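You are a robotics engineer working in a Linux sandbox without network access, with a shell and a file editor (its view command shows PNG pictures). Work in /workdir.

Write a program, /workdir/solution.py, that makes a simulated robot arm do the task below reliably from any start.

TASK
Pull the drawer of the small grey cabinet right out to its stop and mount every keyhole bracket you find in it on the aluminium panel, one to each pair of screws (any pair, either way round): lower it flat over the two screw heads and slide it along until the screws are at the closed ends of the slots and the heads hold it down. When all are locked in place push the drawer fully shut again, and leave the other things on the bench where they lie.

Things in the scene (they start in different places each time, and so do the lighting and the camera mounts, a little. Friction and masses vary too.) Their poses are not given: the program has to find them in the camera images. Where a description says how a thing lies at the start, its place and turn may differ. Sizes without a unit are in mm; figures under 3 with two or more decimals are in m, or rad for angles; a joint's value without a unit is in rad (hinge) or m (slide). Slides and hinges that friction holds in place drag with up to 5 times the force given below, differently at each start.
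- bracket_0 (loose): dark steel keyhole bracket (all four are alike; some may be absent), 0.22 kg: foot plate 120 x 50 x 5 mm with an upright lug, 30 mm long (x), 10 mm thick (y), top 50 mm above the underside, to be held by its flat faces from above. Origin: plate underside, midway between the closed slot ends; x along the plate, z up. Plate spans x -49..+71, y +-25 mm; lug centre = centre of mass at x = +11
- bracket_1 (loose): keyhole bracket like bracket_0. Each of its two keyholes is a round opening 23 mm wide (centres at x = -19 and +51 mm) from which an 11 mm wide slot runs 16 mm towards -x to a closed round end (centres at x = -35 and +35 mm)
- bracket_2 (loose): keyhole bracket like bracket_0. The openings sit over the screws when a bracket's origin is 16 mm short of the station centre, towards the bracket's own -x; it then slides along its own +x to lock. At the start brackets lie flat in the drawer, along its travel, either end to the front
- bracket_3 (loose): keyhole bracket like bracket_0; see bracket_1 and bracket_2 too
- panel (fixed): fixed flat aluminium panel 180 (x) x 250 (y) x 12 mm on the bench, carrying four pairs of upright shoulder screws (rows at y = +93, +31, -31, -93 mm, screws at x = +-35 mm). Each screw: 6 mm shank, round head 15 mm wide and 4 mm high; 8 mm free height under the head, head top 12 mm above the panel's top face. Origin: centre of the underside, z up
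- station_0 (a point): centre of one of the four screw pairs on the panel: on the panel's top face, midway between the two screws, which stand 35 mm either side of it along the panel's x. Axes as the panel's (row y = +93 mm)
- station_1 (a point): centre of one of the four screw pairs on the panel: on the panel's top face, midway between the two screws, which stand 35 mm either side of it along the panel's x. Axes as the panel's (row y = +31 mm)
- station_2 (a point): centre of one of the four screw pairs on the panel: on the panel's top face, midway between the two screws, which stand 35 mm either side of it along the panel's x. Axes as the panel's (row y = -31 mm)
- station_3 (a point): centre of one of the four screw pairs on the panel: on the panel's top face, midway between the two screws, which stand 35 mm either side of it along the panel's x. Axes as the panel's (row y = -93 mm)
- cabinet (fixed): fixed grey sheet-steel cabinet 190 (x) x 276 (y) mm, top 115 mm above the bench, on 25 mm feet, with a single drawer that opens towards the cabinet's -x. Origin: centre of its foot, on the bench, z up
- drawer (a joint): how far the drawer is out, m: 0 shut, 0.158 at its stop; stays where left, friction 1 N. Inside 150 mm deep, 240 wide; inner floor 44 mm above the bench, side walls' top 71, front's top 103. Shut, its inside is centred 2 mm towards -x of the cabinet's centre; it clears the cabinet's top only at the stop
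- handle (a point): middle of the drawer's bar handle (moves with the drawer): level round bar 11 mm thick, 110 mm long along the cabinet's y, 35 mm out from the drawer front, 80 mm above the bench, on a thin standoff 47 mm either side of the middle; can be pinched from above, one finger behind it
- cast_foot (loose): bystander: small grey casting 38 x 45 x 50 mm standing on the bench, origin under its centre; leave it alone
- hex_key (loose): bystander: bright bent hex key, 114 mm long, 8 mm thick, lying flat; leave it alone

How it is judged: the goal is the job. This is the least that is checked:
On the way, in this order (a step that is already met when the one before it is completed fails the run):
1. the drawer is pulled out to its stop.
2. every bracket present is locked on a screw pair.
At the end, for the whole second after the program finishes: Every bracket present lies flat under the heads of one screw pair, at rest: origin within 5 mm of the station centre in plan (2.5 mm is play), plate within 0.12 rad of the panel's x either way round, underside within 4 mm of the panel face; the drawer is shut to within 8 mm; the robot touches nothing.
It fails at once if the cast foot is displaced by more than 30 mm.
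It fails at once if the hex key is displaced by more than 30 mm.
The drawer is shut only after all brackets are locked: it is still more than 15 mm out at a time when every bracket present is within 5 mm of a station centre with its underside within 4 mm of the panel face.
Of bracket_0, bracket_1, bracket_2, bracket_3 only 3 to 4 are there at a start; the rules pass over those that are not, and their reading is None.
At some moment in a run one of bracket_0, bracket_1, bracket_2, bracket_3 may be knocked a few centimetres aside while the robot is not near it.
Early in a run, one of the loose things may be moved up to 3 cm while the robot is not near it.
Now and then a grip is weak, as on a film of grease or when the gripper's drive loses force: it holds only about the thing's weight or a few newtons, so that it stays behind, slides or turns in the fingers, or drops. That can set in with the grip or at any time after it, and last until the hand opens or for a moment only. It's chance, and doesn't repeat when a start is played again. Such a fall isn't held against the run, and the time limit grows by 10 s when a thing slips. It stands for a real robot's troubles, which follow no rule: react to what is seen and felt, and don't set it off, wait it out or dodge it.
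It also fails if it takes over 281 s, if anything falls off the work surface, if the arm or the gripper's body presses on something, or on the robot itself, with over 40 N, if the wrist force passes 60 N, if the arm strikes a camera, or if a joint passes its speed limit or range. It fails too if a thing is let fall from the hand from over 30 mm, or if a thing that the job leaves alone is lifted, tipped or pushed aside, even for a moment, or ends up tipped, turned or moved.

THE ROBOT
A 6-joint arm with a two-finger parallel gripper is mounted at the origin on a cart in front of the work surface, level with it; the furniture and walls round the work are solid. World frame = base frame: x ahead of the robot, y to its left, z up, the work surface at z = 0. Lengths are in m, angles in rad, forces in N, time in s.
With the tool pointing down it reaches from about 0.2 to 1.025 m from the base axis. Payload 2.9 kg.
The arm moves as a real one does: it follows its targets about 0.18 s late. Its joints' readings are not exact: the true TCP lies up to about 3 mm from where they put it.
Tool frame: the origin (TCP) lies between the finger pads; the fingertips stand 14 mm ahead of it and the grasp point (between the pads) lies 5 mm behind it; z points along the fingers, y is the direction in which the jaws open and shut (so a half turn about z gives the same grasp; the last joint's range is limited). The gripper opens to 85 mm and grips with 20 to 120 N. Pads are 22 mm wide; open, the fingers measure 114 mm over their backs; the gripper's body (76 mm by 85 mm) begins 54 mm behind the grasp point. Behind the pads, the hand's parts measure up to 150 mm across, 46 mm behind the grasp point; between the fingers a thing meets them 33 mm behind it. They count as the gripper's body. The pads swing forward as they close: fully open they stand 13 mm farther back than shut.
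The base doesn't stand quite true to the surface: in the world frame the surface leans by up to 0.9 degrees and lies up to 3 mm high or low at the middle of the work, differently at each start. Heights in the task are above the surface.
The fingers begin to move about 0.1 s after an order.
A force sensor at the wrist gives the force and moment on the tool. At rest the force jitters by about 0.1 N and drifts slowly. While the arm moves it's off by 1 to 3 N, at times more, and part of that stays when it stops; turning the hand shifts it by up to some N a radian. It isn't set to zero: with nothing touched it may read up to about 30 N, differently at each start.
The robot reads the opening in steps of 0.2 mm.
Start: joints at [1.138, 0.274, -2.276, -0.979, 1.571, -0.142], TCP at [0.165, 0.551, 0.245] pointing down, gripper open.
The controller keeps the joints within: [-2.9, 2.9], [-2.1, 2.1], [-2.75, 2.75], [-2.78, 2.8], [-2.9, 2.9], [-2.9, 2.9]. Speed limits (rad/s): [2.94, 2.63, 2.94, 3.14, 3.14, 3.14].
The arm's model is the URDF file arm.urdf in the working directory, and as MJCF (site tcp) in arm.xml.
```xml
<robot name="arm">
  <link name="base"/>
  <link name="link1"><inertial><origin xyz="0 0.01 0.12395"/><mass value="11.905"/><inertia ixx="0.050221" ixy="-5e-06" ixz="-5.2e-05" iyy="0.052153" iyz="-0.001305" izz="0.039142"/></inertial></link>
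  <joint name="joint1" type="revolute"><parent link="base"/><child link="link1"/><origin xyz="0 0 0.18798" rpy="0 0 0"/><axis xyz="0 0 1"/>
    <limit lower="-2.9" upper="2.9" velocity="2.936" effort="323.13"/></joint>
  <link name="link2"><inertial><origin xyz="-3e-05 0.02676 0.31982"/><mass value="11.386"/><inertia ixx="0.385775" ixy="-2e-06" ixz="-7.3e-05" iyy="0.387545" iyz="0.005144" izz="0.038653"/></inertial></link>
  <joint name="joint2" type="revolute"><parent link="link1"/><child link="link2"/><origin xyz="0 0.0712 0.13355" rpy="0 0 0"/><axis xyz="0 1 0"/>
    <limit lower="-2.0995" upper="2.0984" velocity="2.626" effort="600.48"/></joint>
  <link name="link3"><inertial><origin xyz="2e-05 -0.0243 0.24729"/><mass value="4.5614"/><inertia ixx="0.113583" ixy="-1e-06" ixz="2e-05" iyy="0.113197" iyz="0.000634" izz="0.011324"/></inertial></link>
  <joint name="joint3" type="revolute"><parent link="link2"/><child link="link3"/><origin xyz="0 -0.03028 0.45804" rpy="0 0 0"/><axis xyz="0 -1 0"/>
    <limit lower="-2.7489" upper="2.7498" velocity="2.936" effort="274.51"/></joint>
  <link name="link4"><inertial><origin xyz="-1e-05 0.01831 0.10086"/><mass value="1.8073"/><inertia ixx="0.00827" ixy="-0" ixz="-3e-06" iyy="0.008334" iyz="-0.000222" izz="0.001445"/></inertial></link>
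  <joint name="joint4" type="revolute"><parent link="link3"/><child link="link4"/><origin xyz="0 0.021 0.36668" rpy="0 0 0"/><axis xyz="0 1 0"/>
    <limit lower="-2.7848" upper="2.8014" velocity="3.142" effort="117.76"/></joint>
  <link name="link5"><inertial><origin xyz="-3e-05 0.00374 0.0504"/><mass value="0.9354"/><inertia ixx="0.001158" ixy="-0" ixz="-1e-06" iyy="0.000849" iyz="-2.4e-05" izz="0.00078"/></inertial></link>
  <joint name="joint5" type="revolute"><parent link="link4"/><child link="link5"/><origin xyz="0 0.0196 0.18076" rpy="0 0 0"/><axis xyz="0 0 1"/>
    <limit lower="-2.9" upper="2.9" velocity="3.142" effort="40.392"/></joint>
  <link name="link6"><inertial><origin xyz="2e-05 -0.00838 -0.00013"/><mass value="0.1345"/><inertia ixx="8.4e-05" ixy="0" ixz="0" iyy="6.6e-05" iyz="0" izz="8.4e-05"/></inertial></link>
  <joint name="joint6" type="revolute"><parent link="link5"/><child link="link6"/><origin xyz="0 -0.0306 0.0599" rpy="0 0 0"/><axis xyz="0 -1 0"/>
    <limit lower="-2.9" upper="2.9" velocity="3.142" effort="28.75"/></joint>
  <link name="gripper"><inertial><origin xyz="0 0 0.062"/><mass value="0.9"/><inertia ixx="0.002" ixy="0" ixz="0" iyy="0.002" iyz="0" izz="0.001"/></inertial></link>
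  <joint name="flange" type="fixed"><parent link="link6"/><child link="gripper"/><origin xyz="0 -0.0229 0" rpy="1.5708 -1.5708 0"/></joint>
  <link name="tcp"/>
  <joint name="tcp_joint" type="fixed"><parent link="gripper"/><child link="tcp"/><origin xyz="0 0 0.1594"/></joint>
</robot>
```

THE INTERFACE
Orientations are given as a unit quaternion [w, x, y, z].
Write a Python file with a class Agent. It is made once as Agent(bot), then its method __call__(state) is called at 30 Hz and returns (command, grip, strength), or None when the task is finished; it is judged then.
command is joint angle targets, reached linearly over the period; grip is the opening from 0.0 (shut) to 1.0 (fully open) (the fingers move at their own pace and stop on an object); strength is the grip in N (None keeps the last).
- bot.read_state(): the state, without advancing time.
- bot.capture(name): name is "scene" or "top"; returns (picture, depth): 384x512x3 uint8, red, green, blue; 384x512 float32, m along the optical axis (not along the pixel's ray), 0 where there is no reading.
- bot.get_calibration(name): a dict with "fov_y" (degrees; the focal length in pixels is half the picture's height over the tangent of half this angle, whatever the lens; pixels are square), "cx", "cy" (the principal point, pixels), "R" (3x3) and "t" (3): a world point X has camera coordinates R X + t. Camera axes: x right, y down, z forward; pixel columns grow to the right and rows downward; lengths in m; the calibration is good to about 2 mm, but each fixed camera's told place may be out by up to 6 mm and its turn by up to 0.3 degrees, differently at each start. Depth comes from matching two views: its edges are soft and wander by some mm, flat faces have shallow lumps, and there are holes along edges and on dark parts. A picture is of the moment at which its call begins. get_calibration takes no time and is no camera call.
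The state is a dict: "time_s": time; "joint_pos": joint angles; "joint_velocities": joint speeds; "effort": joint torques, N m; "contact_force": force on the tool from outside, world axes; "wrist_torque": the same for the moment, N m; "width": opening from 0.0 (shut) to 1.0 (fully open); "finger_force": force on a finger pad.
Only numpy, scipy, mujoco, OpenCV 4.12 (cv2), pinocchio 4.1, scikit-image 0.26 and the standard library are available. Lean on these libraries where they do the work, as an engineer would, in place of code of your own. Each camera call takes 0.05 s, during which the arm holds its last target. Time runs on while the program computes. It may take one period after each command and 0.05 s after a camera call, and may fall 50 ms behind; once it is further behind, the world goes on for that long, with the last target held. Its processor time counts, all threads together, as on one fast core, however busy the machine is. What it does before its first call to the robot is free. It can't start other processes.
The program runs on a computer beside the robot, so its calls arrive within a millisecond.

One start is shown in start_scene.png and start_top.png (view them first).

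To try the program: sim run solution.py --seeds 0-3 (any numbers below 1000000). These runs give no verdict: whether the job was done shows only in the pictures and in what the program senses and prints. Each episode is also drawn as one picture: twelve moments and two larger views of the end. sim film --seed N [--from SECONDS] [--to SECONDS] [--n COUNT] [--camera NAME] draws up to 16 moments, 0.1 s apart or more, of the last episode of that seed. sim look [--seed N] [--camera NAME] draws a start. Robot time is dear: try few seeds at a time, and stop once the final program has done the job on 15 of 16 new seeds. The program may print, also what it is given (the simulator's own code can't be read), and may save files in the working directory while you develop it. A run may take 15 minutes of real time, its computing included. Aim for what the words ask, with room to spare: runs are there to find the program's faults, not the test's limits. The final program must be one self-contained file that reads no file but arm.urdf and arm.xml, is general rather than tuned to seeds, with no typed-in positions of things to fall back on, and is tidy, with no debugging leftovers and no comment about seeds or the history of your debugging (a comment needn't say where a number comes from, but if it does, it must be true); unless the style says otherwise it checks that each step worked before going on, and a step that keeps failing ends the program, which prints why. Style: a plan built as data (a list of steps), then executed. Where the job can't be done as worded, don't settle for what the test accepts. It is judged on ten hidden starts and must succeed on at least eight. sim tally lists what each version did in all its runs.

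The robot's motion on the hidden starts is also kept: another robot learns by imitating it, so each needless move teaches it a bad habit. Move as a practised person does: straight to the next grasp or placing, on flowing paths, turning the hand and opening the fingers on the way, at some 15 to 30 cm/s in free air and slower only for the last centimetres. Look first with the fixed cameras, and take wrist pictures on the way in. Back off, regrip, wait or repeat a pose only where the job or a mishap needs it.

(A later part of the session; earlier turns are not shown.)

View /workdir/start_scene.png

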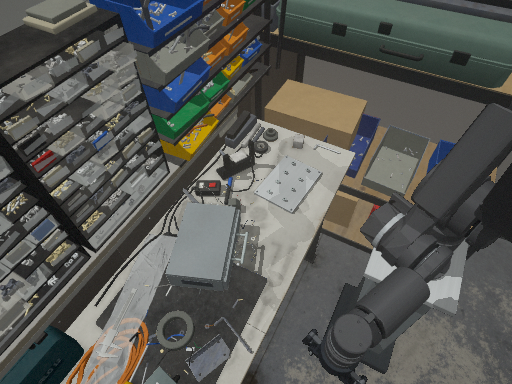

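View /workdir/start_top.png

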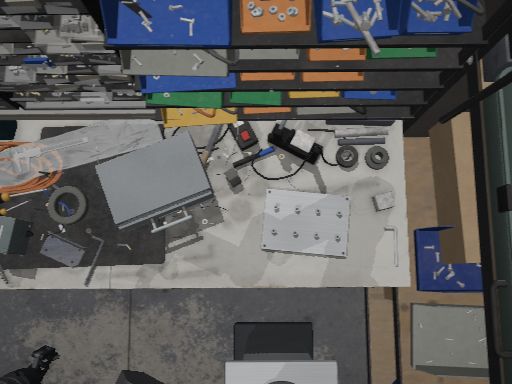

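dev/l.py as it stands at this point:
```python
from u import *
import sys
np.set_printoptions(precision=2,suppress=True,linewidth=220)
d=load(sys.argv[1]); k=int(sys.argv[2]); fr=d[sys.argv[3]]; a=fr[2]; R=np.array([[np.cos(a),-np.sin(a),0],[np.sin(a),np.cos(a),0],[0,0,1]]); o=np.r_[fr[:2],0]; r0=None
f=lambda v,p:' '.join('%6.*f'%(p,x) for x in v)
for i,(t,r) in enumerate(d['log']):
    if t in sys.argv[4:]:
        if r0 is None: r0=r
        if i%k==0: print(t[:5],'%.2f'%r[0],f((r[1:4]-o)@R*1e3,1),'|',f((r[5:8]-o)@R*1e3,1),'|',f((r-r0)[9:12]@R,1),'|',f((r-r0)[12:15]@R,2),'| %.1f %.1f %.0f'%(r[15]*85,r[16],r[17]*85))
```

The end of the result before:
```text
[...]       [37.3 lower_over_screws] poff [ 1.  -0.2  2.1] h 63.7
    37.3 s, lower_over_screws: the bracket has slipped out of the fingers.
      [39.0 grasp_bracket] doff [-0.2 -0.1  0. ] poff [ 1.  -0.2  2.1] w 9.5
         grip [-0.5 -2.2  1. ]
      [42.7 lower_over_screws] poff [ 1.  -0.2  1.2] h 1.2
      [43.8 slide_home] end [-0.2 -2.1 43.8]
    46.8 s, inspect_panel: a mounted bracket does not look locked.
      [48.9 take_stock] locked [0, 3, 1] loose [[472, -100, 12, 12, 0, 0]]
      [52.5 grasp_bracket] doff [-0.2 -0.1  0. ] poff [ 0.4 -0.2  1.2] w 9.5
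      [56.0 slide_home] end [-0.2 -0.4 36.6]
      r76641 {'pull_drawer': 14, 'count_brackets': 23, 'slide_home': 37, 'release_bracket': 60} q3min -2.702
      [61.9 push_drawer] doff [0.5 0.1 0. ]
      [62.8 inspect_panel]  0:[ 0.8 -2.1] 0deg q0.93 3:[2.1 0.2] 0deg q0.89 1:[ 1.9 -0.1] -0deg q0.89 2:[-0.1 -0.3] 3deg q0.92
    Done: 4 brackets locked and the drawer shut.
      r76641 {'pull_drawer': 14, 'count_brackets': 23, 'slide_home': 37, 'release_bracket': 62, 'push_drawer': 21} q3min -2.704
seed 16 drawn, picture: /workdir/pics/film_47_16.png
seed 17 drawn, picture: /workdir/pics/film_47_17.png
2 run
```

```bash
cd /workdir && python3 dev/l.py r76641 1 panel reach_bracket grasp_bracket slide_home release_bracket reach_handle | awk '$2>51.5 && $2<57.2'; sim film --seed 17 --from 52 --to 57 --n 9
```

```text
reach 51.52   -5.5  -26.3   63.6 |   -5.7  -27.4   69.1 |    0.7   -0.4    0.7 |   0.06  -0.27   0.34 | 32.0 0.0 32
reach 51.55   -5.5  -26.3   62.8 |   -5.7  -27.4   68.2 |    0.0    0.1    0.8 |   0.07  -0.26   0.32 | 32.0 0.0 32
reach 51.58   -5.5  -26.3   62.0 |   -5.8  -27.4   67.3 |    0.0    0.4    0.1 |   0.08  -0.28   0.33 | 32.0 0.0 32
reach 51.62   -5.5  -26.3   61.1 |   -5.8  -27.4   66.4 |   -0.4    0.2    0.2 |   0.07  -0.28   0.32 | 32.0 0.0 32
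reach 51.65   -5.5  -26.3   60.3 |   -5.8  -27.4   65.5 |   -0.3    0.1   -0.1 |   0.07  -0.28   0.33 | 32.0 0.0 32
reach 51.68   -5.5  -26.3   59.4 |   -5.8  -27.4   64.7 |   -0.0    0.1   -0.2 |   0.08  -0.29   0.32 | 32.0 0.0 32
reach 51.72   -5.5  -26.3   58.6 |   -5.8  -27.5   63.8 |   -0.1    0.5   -0.0 |   0.07  -0.29   0.32 | 32.0 0.0 32
reach 51.75   -5.5  -26.3   57.8 |   -5.8  -27.5   63.0 |   -0.4    0.0    0.4 |   0.06  -0.29   0.31 | 32.0 0.0 32
reach 51.78   -5.5  -26.3   56.9 |   -5.8  -27.4   62.1 |   -0.6   -0.3    0.3 |   0.07  -0.30   0.31 | 32.0 0.0 32
reach 51.82   -5.5  -26.3   56.1 |   -5.8  -27.2   61.3 |   -0.3    0.0    0.5 |   0.08  -0.29   0.32 | 32.0 0.0 32
reach 51.85   -5.5  -26.3   55.3 |   -5.7  -27.0   60.4 |   -0.0   -0.1    0.3 |   0.06  -0.28   0.31 | 32.0 0.0 32
reach 51.88   -5.5  -26.3   54.4 |   -5.7  -26.9   59.6 |   -0.0   -0.2   -0.1 |   0.07  -0.30   0.32 | 32.0 0.0 32
reach 51.92   -5.5  -26.3   53.6 |   -5.6  -26.8   58.8 |    0.1   -0.1   -0.1 |   0.08  -0.29   0.32 | 32.0 0.0 32
reach 51.95   -5.5  -26.3   52.8 |   -5.6  -26.7   57.9 |    0.8   -0.4    0.5 |   0.08  -0.28   0.32 | 32.0 0.0 32
reach 51.98   -5.5  -26.3   52.0 |   -5.6  -26.6   57.1 |    0.4   -0.6    0.1 |   0.08  -0.30   0.31 | 32.0 0.0 32
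reach 52.02   -5.5  -26.3   51.6 |   -5.6  -26.5   56.2 |    0.4   -0.6   -0.8 |   0.09  -0.29   0.31 | 32.0 0.0 32
reach 52.05   -5.5  -26.3   51.2 |   -5.5  -26.4   55.4 |   -0.1   -0.4   -0.3 |   0.08  -0.29   0.32 | 32.0 0.0 32
reach 52.08   -5.5  -26.3   51.2 |   -5.5  -26.4   54.5 |   -0.4   -0.2   -0.3 |   0.08  -0.29   0.31 | 32.0 0.0 32
reach 52.12   -5.5  -26.3   51.2 |   -5.6  -26.4   53.7 |    0.1   -0.5   -0.2 |   0.08  -0.29   0.32 | 32.0 0.0 32
reach 52.15   -5.5  -26.3   51.2 |   -5.6  -26.3   52.9 |   -0.2   -0.3   -0.7 |   0.08  -0.28   0.32 | 32.0 0.0 32
grasp 52.18   -5.5  -26.3   51.2 |   -5.7  -26.3   52.2 |    0.1    0.2   -0.3 |   0.09  -0.29   0.32 | 32.0 0.0 0
grasp 52.22   -5.5  -26.3   51.2 |   -5.7  -26.2   51.7 |    0.1    0.5   -0.0 |   0.09  -0.29   0.32 | 32.0 0.0 0
grasp 52.25   -5.5  -26.3   51.2 |   -5.8  -26.2   51.3 |    0.2    0.4   -0.0 |   0.08  -0.27   0.33 | 32.0 0.0 0
grasp 52.28   -5.5  -26.3   51.2 |   -5.7  -26.2   51.1 |    0.3    0.3   -0.0 |   0.08  -0.27   0.34 | 32.0 0.0 0
grasp 52.32   -5.5  -26.3   51.2 |   -5.7  -26.2   51.0 |   -0.0    0.1   -0.2 |   0.08  -0.27   0.33 | 28.6 0.0 0
grasp 52.35   -5.5  -26.3   51.2 |   -5.7  -26.2   51.1 |    0.0    0.1   -0.0 |   0.08  -0.28   0.33 | 23.6 0.0 0
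grasp 52.38   -5.5  -26.3   51.2 |   -5.6  -26.3   51.1 |    0.0    0.2    0.1 |   0.08  -0.28   0.33 | 18.7 0.0 0
grasp 52.42   -5.5  -26.3   51.2 |   -5.6  -26.3   51.2 |    0.0    0.3    0.2 |   0.08  -0.29   0.32 | 13.8 0.0 0
grasp 52.45   -5.5  -26.3   51.2 |   -5.5  -26.3   51.3 |    1.2    1.0    9.5 |   0.01  -0.42   0.31 | 9.5 30.3 0
slide 52.48   -5.5  -26.6   51.3 |   -5.5  -26.3   51.3 |    0.0   -0.2   -0.6 |   0.04  -0.25   0.33 | 9.5 29.0 10
slide 52.52   -5.5  -26.9   51.4 |   -5.5  -26.3   51.3 |    0.1    0.0   -0.2 |   0.02  -0.27   0.33 | 9.5 29.1 10
slide 52.55   -5.5  -27.4   51.5 |   -5.5  -26.3   51.3 |   -0.0    0.0   -0.3 |   0.02  -0.26   0.31 | 9.5 29.1 10
slide 52.58   -5.5  -28.0   51.6 |   -5.5  -26.3   51.3 |    0.1    0.1   -0.2 |   0.01  -0.27   0.33 | 9.5 29.1 10
slide 52.62   -5.5  -28.5   51.8 |   -5.5  -26.3   51.3 |    0.1    0.0   -0.2 |   0.02  -0.27   0.33 | 9.5 29.1 10
slide 52.65   -5.5  -29.1   51.9 |   -5.5  -26.3   51.3 |   -0.0    0.1   -1.2 |   0.07  -0.26   0.33 | 9.6 20.4 10
slide 52.68   -5.5  -29.7   52.1 |   -5.5  -26.3   51.3 |    0.1    0.1   -1.7 |   0.06  -0.28   0.32 | 9.8 8.8 10
slide 52.72   -5.5  -30.3   52.2 |   -5.4  -26.4   51.3 |   -0.0    0.0   -2.0 |   0.09  -0.28   0.33 | 9.8 7.9 10
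slide 52.75   -5.5  -30.7   52.4 |   -5.2  -26.5   51.3 |   -0.1   -0.0   -1.9 |   0.08  -0.27   0.32 | 9.8 7.9 10
slide 52.78   -5.5  -31.0   52.4 |   -4.9  -26.7   51.4 |   -0.1    0.2   -2.1 |   0.09  -0.28   0.33 | 9.8 7.9 10
slide 52.82   -5.5  -31.3   52.5 |   -4.6  -26.8   51.5 |    0.2   -0.0   -1.6 |   0.09  -0.29   0.33 | 9.8 7.9 10
slide 52.85   -5.5  -31.3   52.5 |   -4.6  -27.0   51.3 |    0.3    0.4   -1.3 |   0.09  -0.33   0.33 | 9.8 8.0 10
slide 52.88   -5.5  -31.3   52.5 |   -4.6  -27.4   51.1 |   -0.7    4.1   20.3 |   0.67  -0.18   0.32 | 9.8 11.1 10
slide 52.92   -5.5  -31.3   52.5 |   -4.5  -27.8   51.2 |   -0.8    3.4   17.8 |   0.55  -0.10   0.33 | 9.8 10.8 10
slide 52.95   -5.5  -31.3   52.5 |   -4.5  -28.1   51.2 |   -0.4    3.7   22.0 |   0.68  -0.16   0.34 | 9.8 11.5 10
slide 52.98   -5.5  -31.3   52.5 |   -4.5  -28.5   51.2 |    0.1    3.2   19.8 |   0.62  -0.19   0.35 | 9.8 11.3 10
slide 53.02   -5.5  -31.3   52.5 |   -4.5  -28.8   51.2 |   -0.2    3.2   18.8 |   0.59  -0.16   0.32 | 9.8 11.0 10
slide 53.05   -5.5  -31.3   52.5 |   -4.4  -29.0   51.2 |   -0.4    2.9   16.7 |   0.51  -0.14   0.32 | 9.8 10.7 10
slide 53.08   -5.5  -31.3   52.5 |   -4.4  -29.1   51.2 |   -0.7    3.0   15.2 |   0.46  -0.15   0.33 | 9.8 10.4 10
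slide 53.12   -5.5  -31.3   52.5 |   -4.4  -29.2   51.2 |   -0.3    2.8   14.0 |   0.42  -0.14   0.33 | 9.8 10.2 10
slide 53.15   -5.5  -31.3   52.5 |   -4.4  -29.2   51.2 |   -0.0    2.9   13.7 |   0.41  -0.16   0.32 | 9.8 10.1 10
slide 53.18   -5.5  -31.3   52.5 |   -4.4  -29.3   51.2 |   -0.0    2.8   13.8 |   0.42  -0.18   0.33 | 9.8 10.1 10
slide 53.22   -5.2  -31.3   52.5 |   -4.4  -29.3   51.2 |   -0.0    2.9   14.2 |   0.43  -0.21   0.33 | 9.8 10.2 10
slide 53.25   -4.9  -31.3   52.5 |   -4.4  -29.3   51.2 |    0.1    3.0   14.7 |   0.45  -0.22   0.33 | 9.8 10.2 10
slide 53.28   -4.6  -31.3   52.5 |   -4.4  -29.3   51.2 |   -0.1    3.1   16.0 |   0.47  -0.17   0.32 | 9.8 10.5 10
slide 53.32   -4.0  -31.3   52.5 |   -4.4  -29.3   51.2 |   -1.9    3.8   19.6 |   0.60   0.12   0.34 | 9.8 11.1 10
slide 53.35   -3.4  -31.3   52.5 |   -4.4  -29.4   51.2 |   -2.8    2.7   19.6 |   0.41   0.26   0.35 | 9.8 11.0 10
slide 53.38   -2.8  -31.3   52.5 |   -4.3  -29.4   51.2 |   -3.1    1.7   17.3 |   0.23   0.31   0.33 | 9.8 10.6 10
slide 53.42   -2.2  -31.3   52.5 |   -4.2  -29.5   51.2 |   -2.9    1.4   15.0 |   0.16   0.26   0.32 | 9.8 10.3 10
slide 53.45   -1.6  -31.3   52.5 |   -4.0  -29.6   51.2 |   -2.3    1.4   13.0 |   0.13   0.20   0.31 | 9.8 10.0 10
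slide 53.48   -1.0  -31.3   52.5 |   -3.7  -29.8   51.2 |   -1.8    1.3   12.0 |   0.10   0.17   0.33 | 9.8 9.9 10
slide 53.52   -0.4  -31.3   52.5 |   -3.3  -30.0   51.2 |   -2.6    1.4   11.7 |   0.11   0.16   0.31 | 9.8 9.9 10
slide 53.55    0.2  -31.3   52.5 |   -2.9  -30.2   51.2 |   -2.4    1.2   12.3 |   0.10   0.16   0.32 | 9.8 9.9 10
slide 53.58    0.8  -31.3   52.5 |   -2.4  -30.5   51.2 |   -2.9    1.4   13.5 |   0.12   0.20   0.31 | 9.8 10.1 10
slide 53.62    1.4  -31.3   52.5 |   -1.9  -30.8   51.2 |   -2.8    1.8   14.5 |   0.13   0.22   0.31 | 9.8 10.2 10
slide 53.65    2.0  -31.3   52.5 |   -1.5  -31.0   51.2 |   -3.2    1.4   14.9 |   0.15   0.24   0.31 | 9.8 10.3 10
slide 53.68    2.6  -31.3   52.5 |   -1.0  -31.3   51.2 |   -2.9    1.6   14.9 |   0.15   0.24   0.32 | 9.8 10.3 10
slide 53.72    3.2  -31.3   52.5 |   -0.4  -31.6   51.2 |   -2.8    2.2   14.1 |   0.15   0.23   0.32 | 9.8 10.2 10
slide 53.75    3.8  -31.3   52.5 |    0.0  -31.8   51.2 |   -2.8    1.9   13.6 |   0.13   0.21   0.31 | 9.8 10.2 10
slide 53.78    4.4  -31.3   52.5 |    0.5  -32.1   51.2 |   -2.9    1.6   13.3 |   0.11   0.19   0.33 | 9.8 10.1 10
slide 53.82    5.0  -31.3   52.5 |    1.0  -32.4   51.2 |   -2.8    0.9   12.8 |   0.03   0.23   0.33 | 9.8 10.0 10
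slide 53.85    5.6  -31.3   52.5 |    1.6  -32.5   51.2 |   -3.0    0.6   12.6 |  -0.04   0.23   0.31 | 9.8 10.0 10
slide 53.88    6.2  -31.3   52.5 |    2.2  -32.6   51.2 |   -4.3    0.7   14.1 |   0.08   0.58   0.31 | 9.8 10.1 10
slide 53.92    6.8  -31.3   52.5 |    2.6  -32.6   51.1 |  -13.8    2.6   18.6 |   0.45   2.07   0.28 | 9.8 11.5 10
slide 53.95    7.4  -31.3   52.5 |    2.9  -32.5   51.0 |  -15.5    3.2   19.9 |   0.45   2.37   0.24 | 9.8 12.7 10
slide 53.98    2.9  -32.2   51.0 |    3.2  -32.3   50.8 |  -17.1    4.3   21.7 |   0.65   2.65   0.21 | 9.8 13.9 10
slide 54.07    2.4  -32.0   51.2 |    4.0  -32.0   50.7 |  -21.2    8.1   28.2 |   1.42   3.39   0.10 | 9.8 19.2 10
slide 54.10    1.8  -31.8   51.4 |    4.4  -31.9   50.8 |  -19.1   10.1   23.8 |   1.76   3.03   0.03 | 9.8 20.9 10
slide 54.13    1.3  -31.6   51.6 |    4.4  -31.9   50.8 |  -12.2   12.1   21.4 |   2.18   1.87  -0.04 | 9.8 22.0 10
slide 54.17    0.8  -31.5   51.8 |    4.4  -31.9   50.8 |  -10.6   12.6   21.7 |   2.28   1.58  -0.05 | 9.8 22.6 10
slide 54.20    0.3  -31.3   52.1 |    4.4  -31.9   50.8 |  -11.8   12.5   15.8 |   2.26   1.79  -0.05 | 9.8 22.0 10
slide 54.23   -0.2  -31.1   52.3 |    4.6  -32.0   51.0 |  -13.7    9.9    4.5 |   1.98   2.23  -0.03 | 9.8 20.7 10
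slide 54.27   -0.5  -31.0   52.4 |    4.7  -32.0   51.2 |   -7.5   10.2   -4.3 |   2.17   1.18   0.01 | 9.8 20.2 10
slide 54.30   -0.7  -30.9   52.5 |    4.6  -31.9   51.5 |   -7.4    9.5   -4.6 |   2.08   1.11   0.00 | 9.8 20.1 10
slide 54.33   -0.8  -30.9   52.5 |    4.5  -31.7   51.9 |   -4.2    7.9   -3.4 |   1.71   0.60   0.07 | 9.8 17.1 10
slide 54.37   -0.8  -30.9   52.5 |    4.1  -31.5   52.2 |   -2.7    5.3   -2.7 |   1.17   0.34   0.15 | 9.8 13.4 10
slide 54.40   -0.8  -30.9   52.5 |    3.8  -31.3   52.4 |   -1.6    2.2   -2.3 |   0.54   0.08   0.26 | 9.8 8.6 10
slide 54.43   -0.8  -30.9   52.5 |    3.6  -31.2   52.6 |   -0.6    0.8   -2.3 |   0.15  -0.17   0.32 | 9.8 6.2 10
slide 54.47   -0.8  -30.9   52.5 |    3.4  -31.1   52.9 |   -0.1    0.2   -2.3 |   0.11  -0.24   0.32 | 9.8 6.1 10
slide 54.50   -0.8  -30.9   52.5 |    3.2  -30.9   53.1 |    0.1    0.0   -1.6 |   0.09  -0.28   0.33 | 9.8 6.0 10
slide 54.53   -0.8  -30.9   52.5 |    3.0  -30.8   53.3 |   -0.1    0.1   -1.8 |   0.08  -0.28   0.33 | 9.8 6.0 10
slide 54.57   -0.8  -30.9   52.5 |    2.6  -30.6   53.3 |   -0.3    0.0   -2.1 |   0.08  -0.28   0.32 | 9.8 6.0 10
slide 54.60   -0.8  -30.9   52.5 |    2.3  -30.4   53.4 |   -0.1   -0.1   -2.0 |   0.09  -0.28   0.33 | 9.8 6.0 10
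slide 54.63   -0.8  -30.9   52.5 |    1.9  -30.2   53.4 |    0.3    0.3   -2.0 |   0.10  -0.28   0.33 | 9.8 6.0 10
slide 54.67   -0.8  -30.9   52.5 |    1.6  -30.2   53.4 |   -0.1    0.4   -1.9 |   0.09  -0.27   0.32 | 9.8 6.0 10
slide 54.70   -0.5  -30.9   52.5 |    1.3  -30.3   53.4 |   -0.3    0.1   -1.9 |   0.08  -0.27   0.33 | 9.8 6.0 10
slide 54.73   -0.2  -30.9   52.5 |    1.1  -30.3   53.4 |   -0.0    0.0   -1.7 |   0.06  -0.27   0.34 | 9.8 6.0 10
slide 54.77    0.1  -30.9   52.5 |    0.8  -30.4   53.4 |   -0.1    0.2   -2.0 |   0.08  -0.26   0.33 | 9.8 6.0 10
slide 54.80    0.6  -30.9   52.5 |    0.6  -30.4   53.3 |   -0.0    0.4   -2.1 |   0.09  -0.26   0.33 | 9.8 6.0 10
slide 54.83    1.2  -30.9   52.5 |    0.5  -30.5   53.2 |    0.1   -0.2   -1.9 |   0.08  -0.27   0.33 | 9.8 6.0 10
slide 54.87    1.8  -30.9   52.5 |    0.4  -30.5   52.9 |    0.4   -0.2   -2.4 |   0.08  -0.28   0.33 | 9.8 6.0 10
slide 54.90    2.4  -30.9   52.5 |    0.4  -30.5   52.9 |    0.3   -0.1   -2.3 |   0.10  -0.27   0.34 | 9.8 6.0 10
slide 54.93    3.0  -30.9   52.5 |    0.3  -30.5   52.9 |    0.2   -0.2   -2.0 |   0.09  -0.28   0.33 | 9.8 6.0 10
slide 54.97    3.7  -30.9   52.5 |    0.4  -30.5   52.9 |    0.2   -0.2   -1.9 |   0.09  -0.28   0.34 | 9.8 6.0 10
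slide 55.00    4.3  -30.9   52.5 |    0.4  -30.5   52.9 |    0.4   -0.2   -1.4 |   0.08  -0.30   0.33 | 9.8 6.0 10
slide 55.03    4.9  -30.9   52.5 |    0.1  -30.3   52.5 |   -0.4   -0.6   -1.7 |   0.09  -0.31   0.33 | 9.8 6.0 10
slide 55.07    5.5  -30.9   52.5 |   -0.4  -30.1   51.8 |   -0.6   -0.3   -1.6 |   0.09  -0.27   0.33 | 9.8 6.0 10
slide 55.10    6.1  -30.9   52.5 |   -0.8  -29.9   51.2 |   -1.0    0.1   -0.5 |   0.04  -0.25   0.32 | 9.8 6.3 10
slide 55.13    6.7  -30.9   52.5 |   -0.6  -30.0   50.8 |   -2.8    2.6   16.1 |   0.22   0.08   0.32 | 9.8 12.1 10
slide 55.17    7.3  -30.9   52.5 |    0.2  -30.5   50.8 |   -3.4    1.7   19.3 |   0.12   0.25   0.29 | 9.8 13.3 10
slide 55.20    7.9  -30.9   52.5 |    1.0  -30.9   50.8 |   -4.0    2.4   24.8 |   0.18   0.43   0.31 | 9.8 13.8 10
slide 55.23    8.5  -30.9   52.5 |    1.8  -31.4   50.7 |   -5.0    2.2   30.4 |   0.30   0.60   0.35 | 9.8 14.1 10
slide 55.27    9.1  -30.9   52.5 |    2.5  -31.7   50.6 |   -4.4    1.7   26.6 |   0.24   0.51   0.34 | 9.8 13.3 10
slide 55.30    9.7  -30.9   52.5 |    3.1  -32.0   50.4 |   -7.3    2.0   25.3 |   0.23   0.96   0.32 | 9.8 13.2 10
slide 55.33   10.3  -30.9   52.5 |    3.5  -32.0   50.2 |  -11.7    4.4   24.9 |   0.70   1.67   0.31 | 9.8 13.7 10
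slide 55.37   10.9  -30.9   52.5 |    3.8  -32.0   50.0 |  -14.4    4.8   24.7 |   0.82   2.14   0.26 | 9.8 14.3 10
slide 55.40   11.5  -30.9   52.5 |    4.2  -32.0   49.9 |  -16.3    6.0   25.7 |   1.00   2.52   0.17 | 9.8 16.1 10
slide 55.43   12.1  -30.9   52.5 |    4.5  -31.9   50.0 |  -18.4    6.8   27.1 |   1.18   2.93   0.12 | 9.8 18.4 10
slide 55.47   12.7  -30.9   52.5 |    4.8  -31.7   50.0 |  -17.2    8.4   28.2 |   1.45   2.70   0.03 | 9.8 21.0 10
slide 55.50   13.3  -30.9   52.5 |    5.2  -31.6   50.0 |  -15.0    9.9   28.0 |   1.71   2.26  -0.04 | 9.8 23.3 10
slide 55.53   13.9  -30.9   52.5 |    5.7  -31.5   50.0 |  -15.8   11.2   29.8 |   1.99   2.39  -0.11 | 9.8 25.4 10
slide 55.57   14.5  -30.9   52.5 |    6.3  -31.4   50.0 |  -13.3   12.6   30.3 |   2.13   1.98  -0.15 | 9.8 27.2 10
slide 55.60   15.1  -30.9   52.5 |    6.8  -31.3   50.0 |   -9.7   12.0   27.5 |   2.03   1.38  -0.18 | 9.8 26.9 10
slide 55.63   15.7  -30.9   52.5 |    7.5  -31.2   50.0 |   -8.6   11.5   26.3 |   1.92   1.17  -0.18 | 9.8 26.3 10
slide 55.67   16.3  -30.9   52.5 |    8.2  -31.2   50.0 |   -7.1   10.9   24.4 |   1.85   0.91  -0.16 | 9.8 25.6 10
slide 55.70   16.9  -30.9   52.5 |    8.9  -31.1   50.0 |   -8.3   10.1   23.1 |   1.77   1.08  -0.13 | 9.8 24.7 10
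slide 55.73   17.5  -30.9   52.5 |    9.6  -31.1   50.0 |   -8.6   10.4   23.0 |   1.75   1.16  -0.15 | 9.8 24.6 10
slide 55.77   18.1  -30.9   52.5 |   10.3  -31.1   50.0 |   -8.1   10.0   23.0 |   1.81   1.18  -0.14 | 9.8 24.7 10
slide 55.80   18.7  -30.9   52.5 |   11.0  -31.1   50.0 |   -8.2   10.1   23.8 |   1.84   1.20  -0.15 | 9.8 25.1 10
slide 55.83   19.3  -30.9   52.5 |   11.6  -31.0   50.0 |   -8.4   10.5   24.6 |   1.88   1.24  -0.16 | 9.8 25.7 10
slide 55.87   19.9  -30.9   52.5 |   12.3  -31.0   49.9 |   -8.5   10.7   25.2 |   1.91   1.27  -0.19 | 9.8 26.2 10
slide 55.90   20.5  -30.9   52.5 |   12.9  -31.0   50.0 |   -9.2   11.0   25.6 |   1.95   1.29  -0.18 | 9.8 26.7 10
slide 55.93   21.1  -30.9   52.5 |   13.4  -31.0   49.9 |  -18.7   12.1   30.7 |   2.12   3.02  -0.13 | 9.8 27.8 10
relea 55.97   13.7  -30.9   49.8 |   13.7  -30.9   49.8 |  -36.9   10.5   47.2 |   1.85   6.19  -0.05 | 9.8 29.9 32
relea 56.00   13.7  -30.9   49.8 |   13.8  -31.0   49.8 |  -38.0   11.8   48.0 |   2.05   6.40  -0.02 | 9.8 29.9 32
relea 56.03   13.7  -30.9   49.8 |   13.9  -31.0   49.8 |  -35.3   10.4   39.4 |   1.80   5.92  -0.02 | 9.8 29.0 32
relea 56.07   13.7  -30.9   49.8 |   13.9  -31.0   49.8 |  -33.7   11.0   39.7 |   1.91   5.59  -0.02 | 9.8 29.0 32
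relea 56.10   13.7  -30.9   49.8 |   14.0  -31.1   49.8 |   -1.5   -0.2    0.6 |   0.08  -0.21   0.33 | 13.4 0.0 32
relea 56.13   13.7  -30.9   49.8 |   14.5  -31.3   50.3 |   -1.3   -0.5   -0.4 |   0.08  -0.27   0.31 | 18.2 0.0 32
relea 56.17   13.7  -30.9   49.8 |   15.1  -31.6   51.1 |   -1.1   -0.1    0.2 |   0.08  -0.30   0.32 | 23.1 0.0 32
reach 56.20   13.7  -30.9   50.4 |   15.6  -31.8   51.6 |   -0.7   -0.7   -0.0 |   0.09  -0.30   0.31 | 28.2 0.0 26
reach 56.23   13.7  -30.9   51.4 |   15.8  -32.0   51.7 |   -0.1   -0.3    0.1 |   0.08  -0.29   0.32 | 31.6 0.0 26
reach 56.27   13.7  -30.9   53.3 |   15.8  -32.0   51.5 |    0.1   -0.4   -0.2 |   0.08  -0.29   0.31 | 32.0 0.0 26
reach 56.30   13.7  -30.9   56.1 |   15.6  -31.9   51.2 |    0.3   -0.6    0.2 |   0.08  -0.28   0.33 | 32.0 0.0 26
reach 56.33   13.7  -30.9   59.5 |   15.2  -31.7   50.9 |   -0.1   -0.3   -0.3 |   0.08  -0.27   0.33 | 28.6 0.0 26
reach 56.37   13.7  -30.9   63.8 |   14.7  -31.4   50.7 |    0.3   -0.2   -0.1 |   0.08  -0.28   0.31 | 26.3 0.0 26
reach 56.40   13.7  -30.9   68.8 |   14.2  -31.1   50.7 |    0.3    0.8   -0.6 |   0.09  -0.27   0.32 | 26.1 0.0 26
reach 56.43   13.7  -30.9   73.8 |   13.5  -30.7   50.7 |    0.3    0.4   -0.6 |   0.08  -0.30   0.32 | 25.9 0.0 26
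reach 56.47   13.7  -30.9   78.8 |   12.4  -30.1   51.0 |    0.1    0.5   -0.9 |   0.08  -0.28   0.33 | 25.9 0.0 26
reach 56.50   13.7  -30.9   83.8 |   11.5  -29.6   52.2 |   -0.8    1.0   -1.0 |   0.10  -0.27   0.32 | 25.9 0.0 26
reach 56.53   13.7  -30.9   88.7 |   11.0  -29.3   54.7 |   -0.1    0.6   -0.2 |   0.09  -0.27   0.33 | 25.9 0.0 26
reach 56.57   13.7  -30.9   92.9 |   10.9  -29.1   58.4 |   -1.3    0.6   -1.2 |   0.09  -0.28   0.32 | 25.9 0.0 26
reach 56.60   13.7  -30.9   96.3 |   11.2  -29.2   62.9 |   -0.8    0.2   -0.3 |   0.09  -0.28   0.33 | 25.9 0.0 26
reach 56.63   13.5  -30.1   99.1 |   11.6  -29.3   67.9 |   -1.0    0.6   -1.1 |   0.08  -0.30   0.33 | 25.9 0.0 26
reach 56.67   13.3  -28.2  101.8 |   12.0  -29.4   73.1 |   -0.9   -1.6    0.3 |   0.09  -0.29   0.33 | 25.9 0.0 26
reach 56.70   12.9  -25.3  104.4 |   12.5  -29.6   78.4 |   -0.2    0.4    0.6 |   0.08  -0.30   0.33 | 25.9 0.0 26
reach 56.73   12.4  -21.4  106.9 |   13.0  -29.7   83.4 |    0.1   -0.5    0.2 |   0.09  -0.30   0.34 | 25.9 0.0 26
reach 56.77   11.8  -16.8  109.3 |   13.4  -29.8   88.1 |    0.3    0.0   -0.1 |   0.08  -0.29   0.32 | 25.9 0.0 26
reach 56.80   11.1  -11.4  111.6 |   13.6  -29.8   92.4 |    0.1    0.1    0.9 |   0.07  -0.31   0.31 | 25.9 0.0 26
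reach 56.83   10.2   -5.3  113.8 |   13.4  -29.4   96.1 |   -0.7    0.3    0.6 |   0.05  -0.31   0.31 | 25.9 0.0 26
reach 56.87    9.3    1.6  116.1 |   13.2  -28.1   99.4 |    0.7   -0.9    0.9 |   0.04  -0.28   0.33 | 25.9 0.0 26
reach 56.90    8.3    9.1  118.2 |   12.8  -25.7  102.2 |   -1.1   -0.2    0.7 |   0.03  -0.28   0.32 | 25.9 0.0 26
reach 56.93    7.3   17.0  120.2 |   12.2  -22.5  104.8 |   -0.5   -0.2   -0.2 |   0.02  -0.28   0.33 | 25.9 0.0 26
reach 56.97    6.2   25.0  122.1 |   11.6  -18.2  107.2 |   -0.1   -0.3   -1.2 |   0.03  -0.28   0.33 | 25.9 0.0 26
reach 57.00    5.2   32.9  123.8 |   10.9  -13.1  109.5 |   -0.7   -1.0    1.2 |   0.05  -0.26   0.33 | 25.9 0.0 26
reach 57.03    4.1   40.9  125.4 |   10.0   -7.2  111.6 |   -0.8   -0.6   -0.8 |   0.06  -0.28   0.32 | 25.9 0.0 26
reach 57.07    3.0   49.0  126.9 |    9.1   -0.7  113.7 |    1.3   -0.6   -1.7 |   0.05  -0.25   0.34 | 25.9 0.0 26
reach 57.10    2.0   57.0  128.3 |    8.1    6.3  115.7 |    1.1   -0.8   -1.3 |   0.08  -0.24   0.35 | 25.9 0.0 26
reach 57.13    0.9   65.0  129.6 |    7.1   13.7  117.6 |    0.5   -1.8   -0.9 |   0.06  -0.24   0.34 | 25.9 0.0 26
reach 57.17   -0.2   73.1  130.8 |    5.9   21.4  119.2 |   -1.5   -1.6    0.8 |   0.08  -0.24   0.34 | 25.9 0.0 26
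picture: /workdir/pics/part_4_17.png
```

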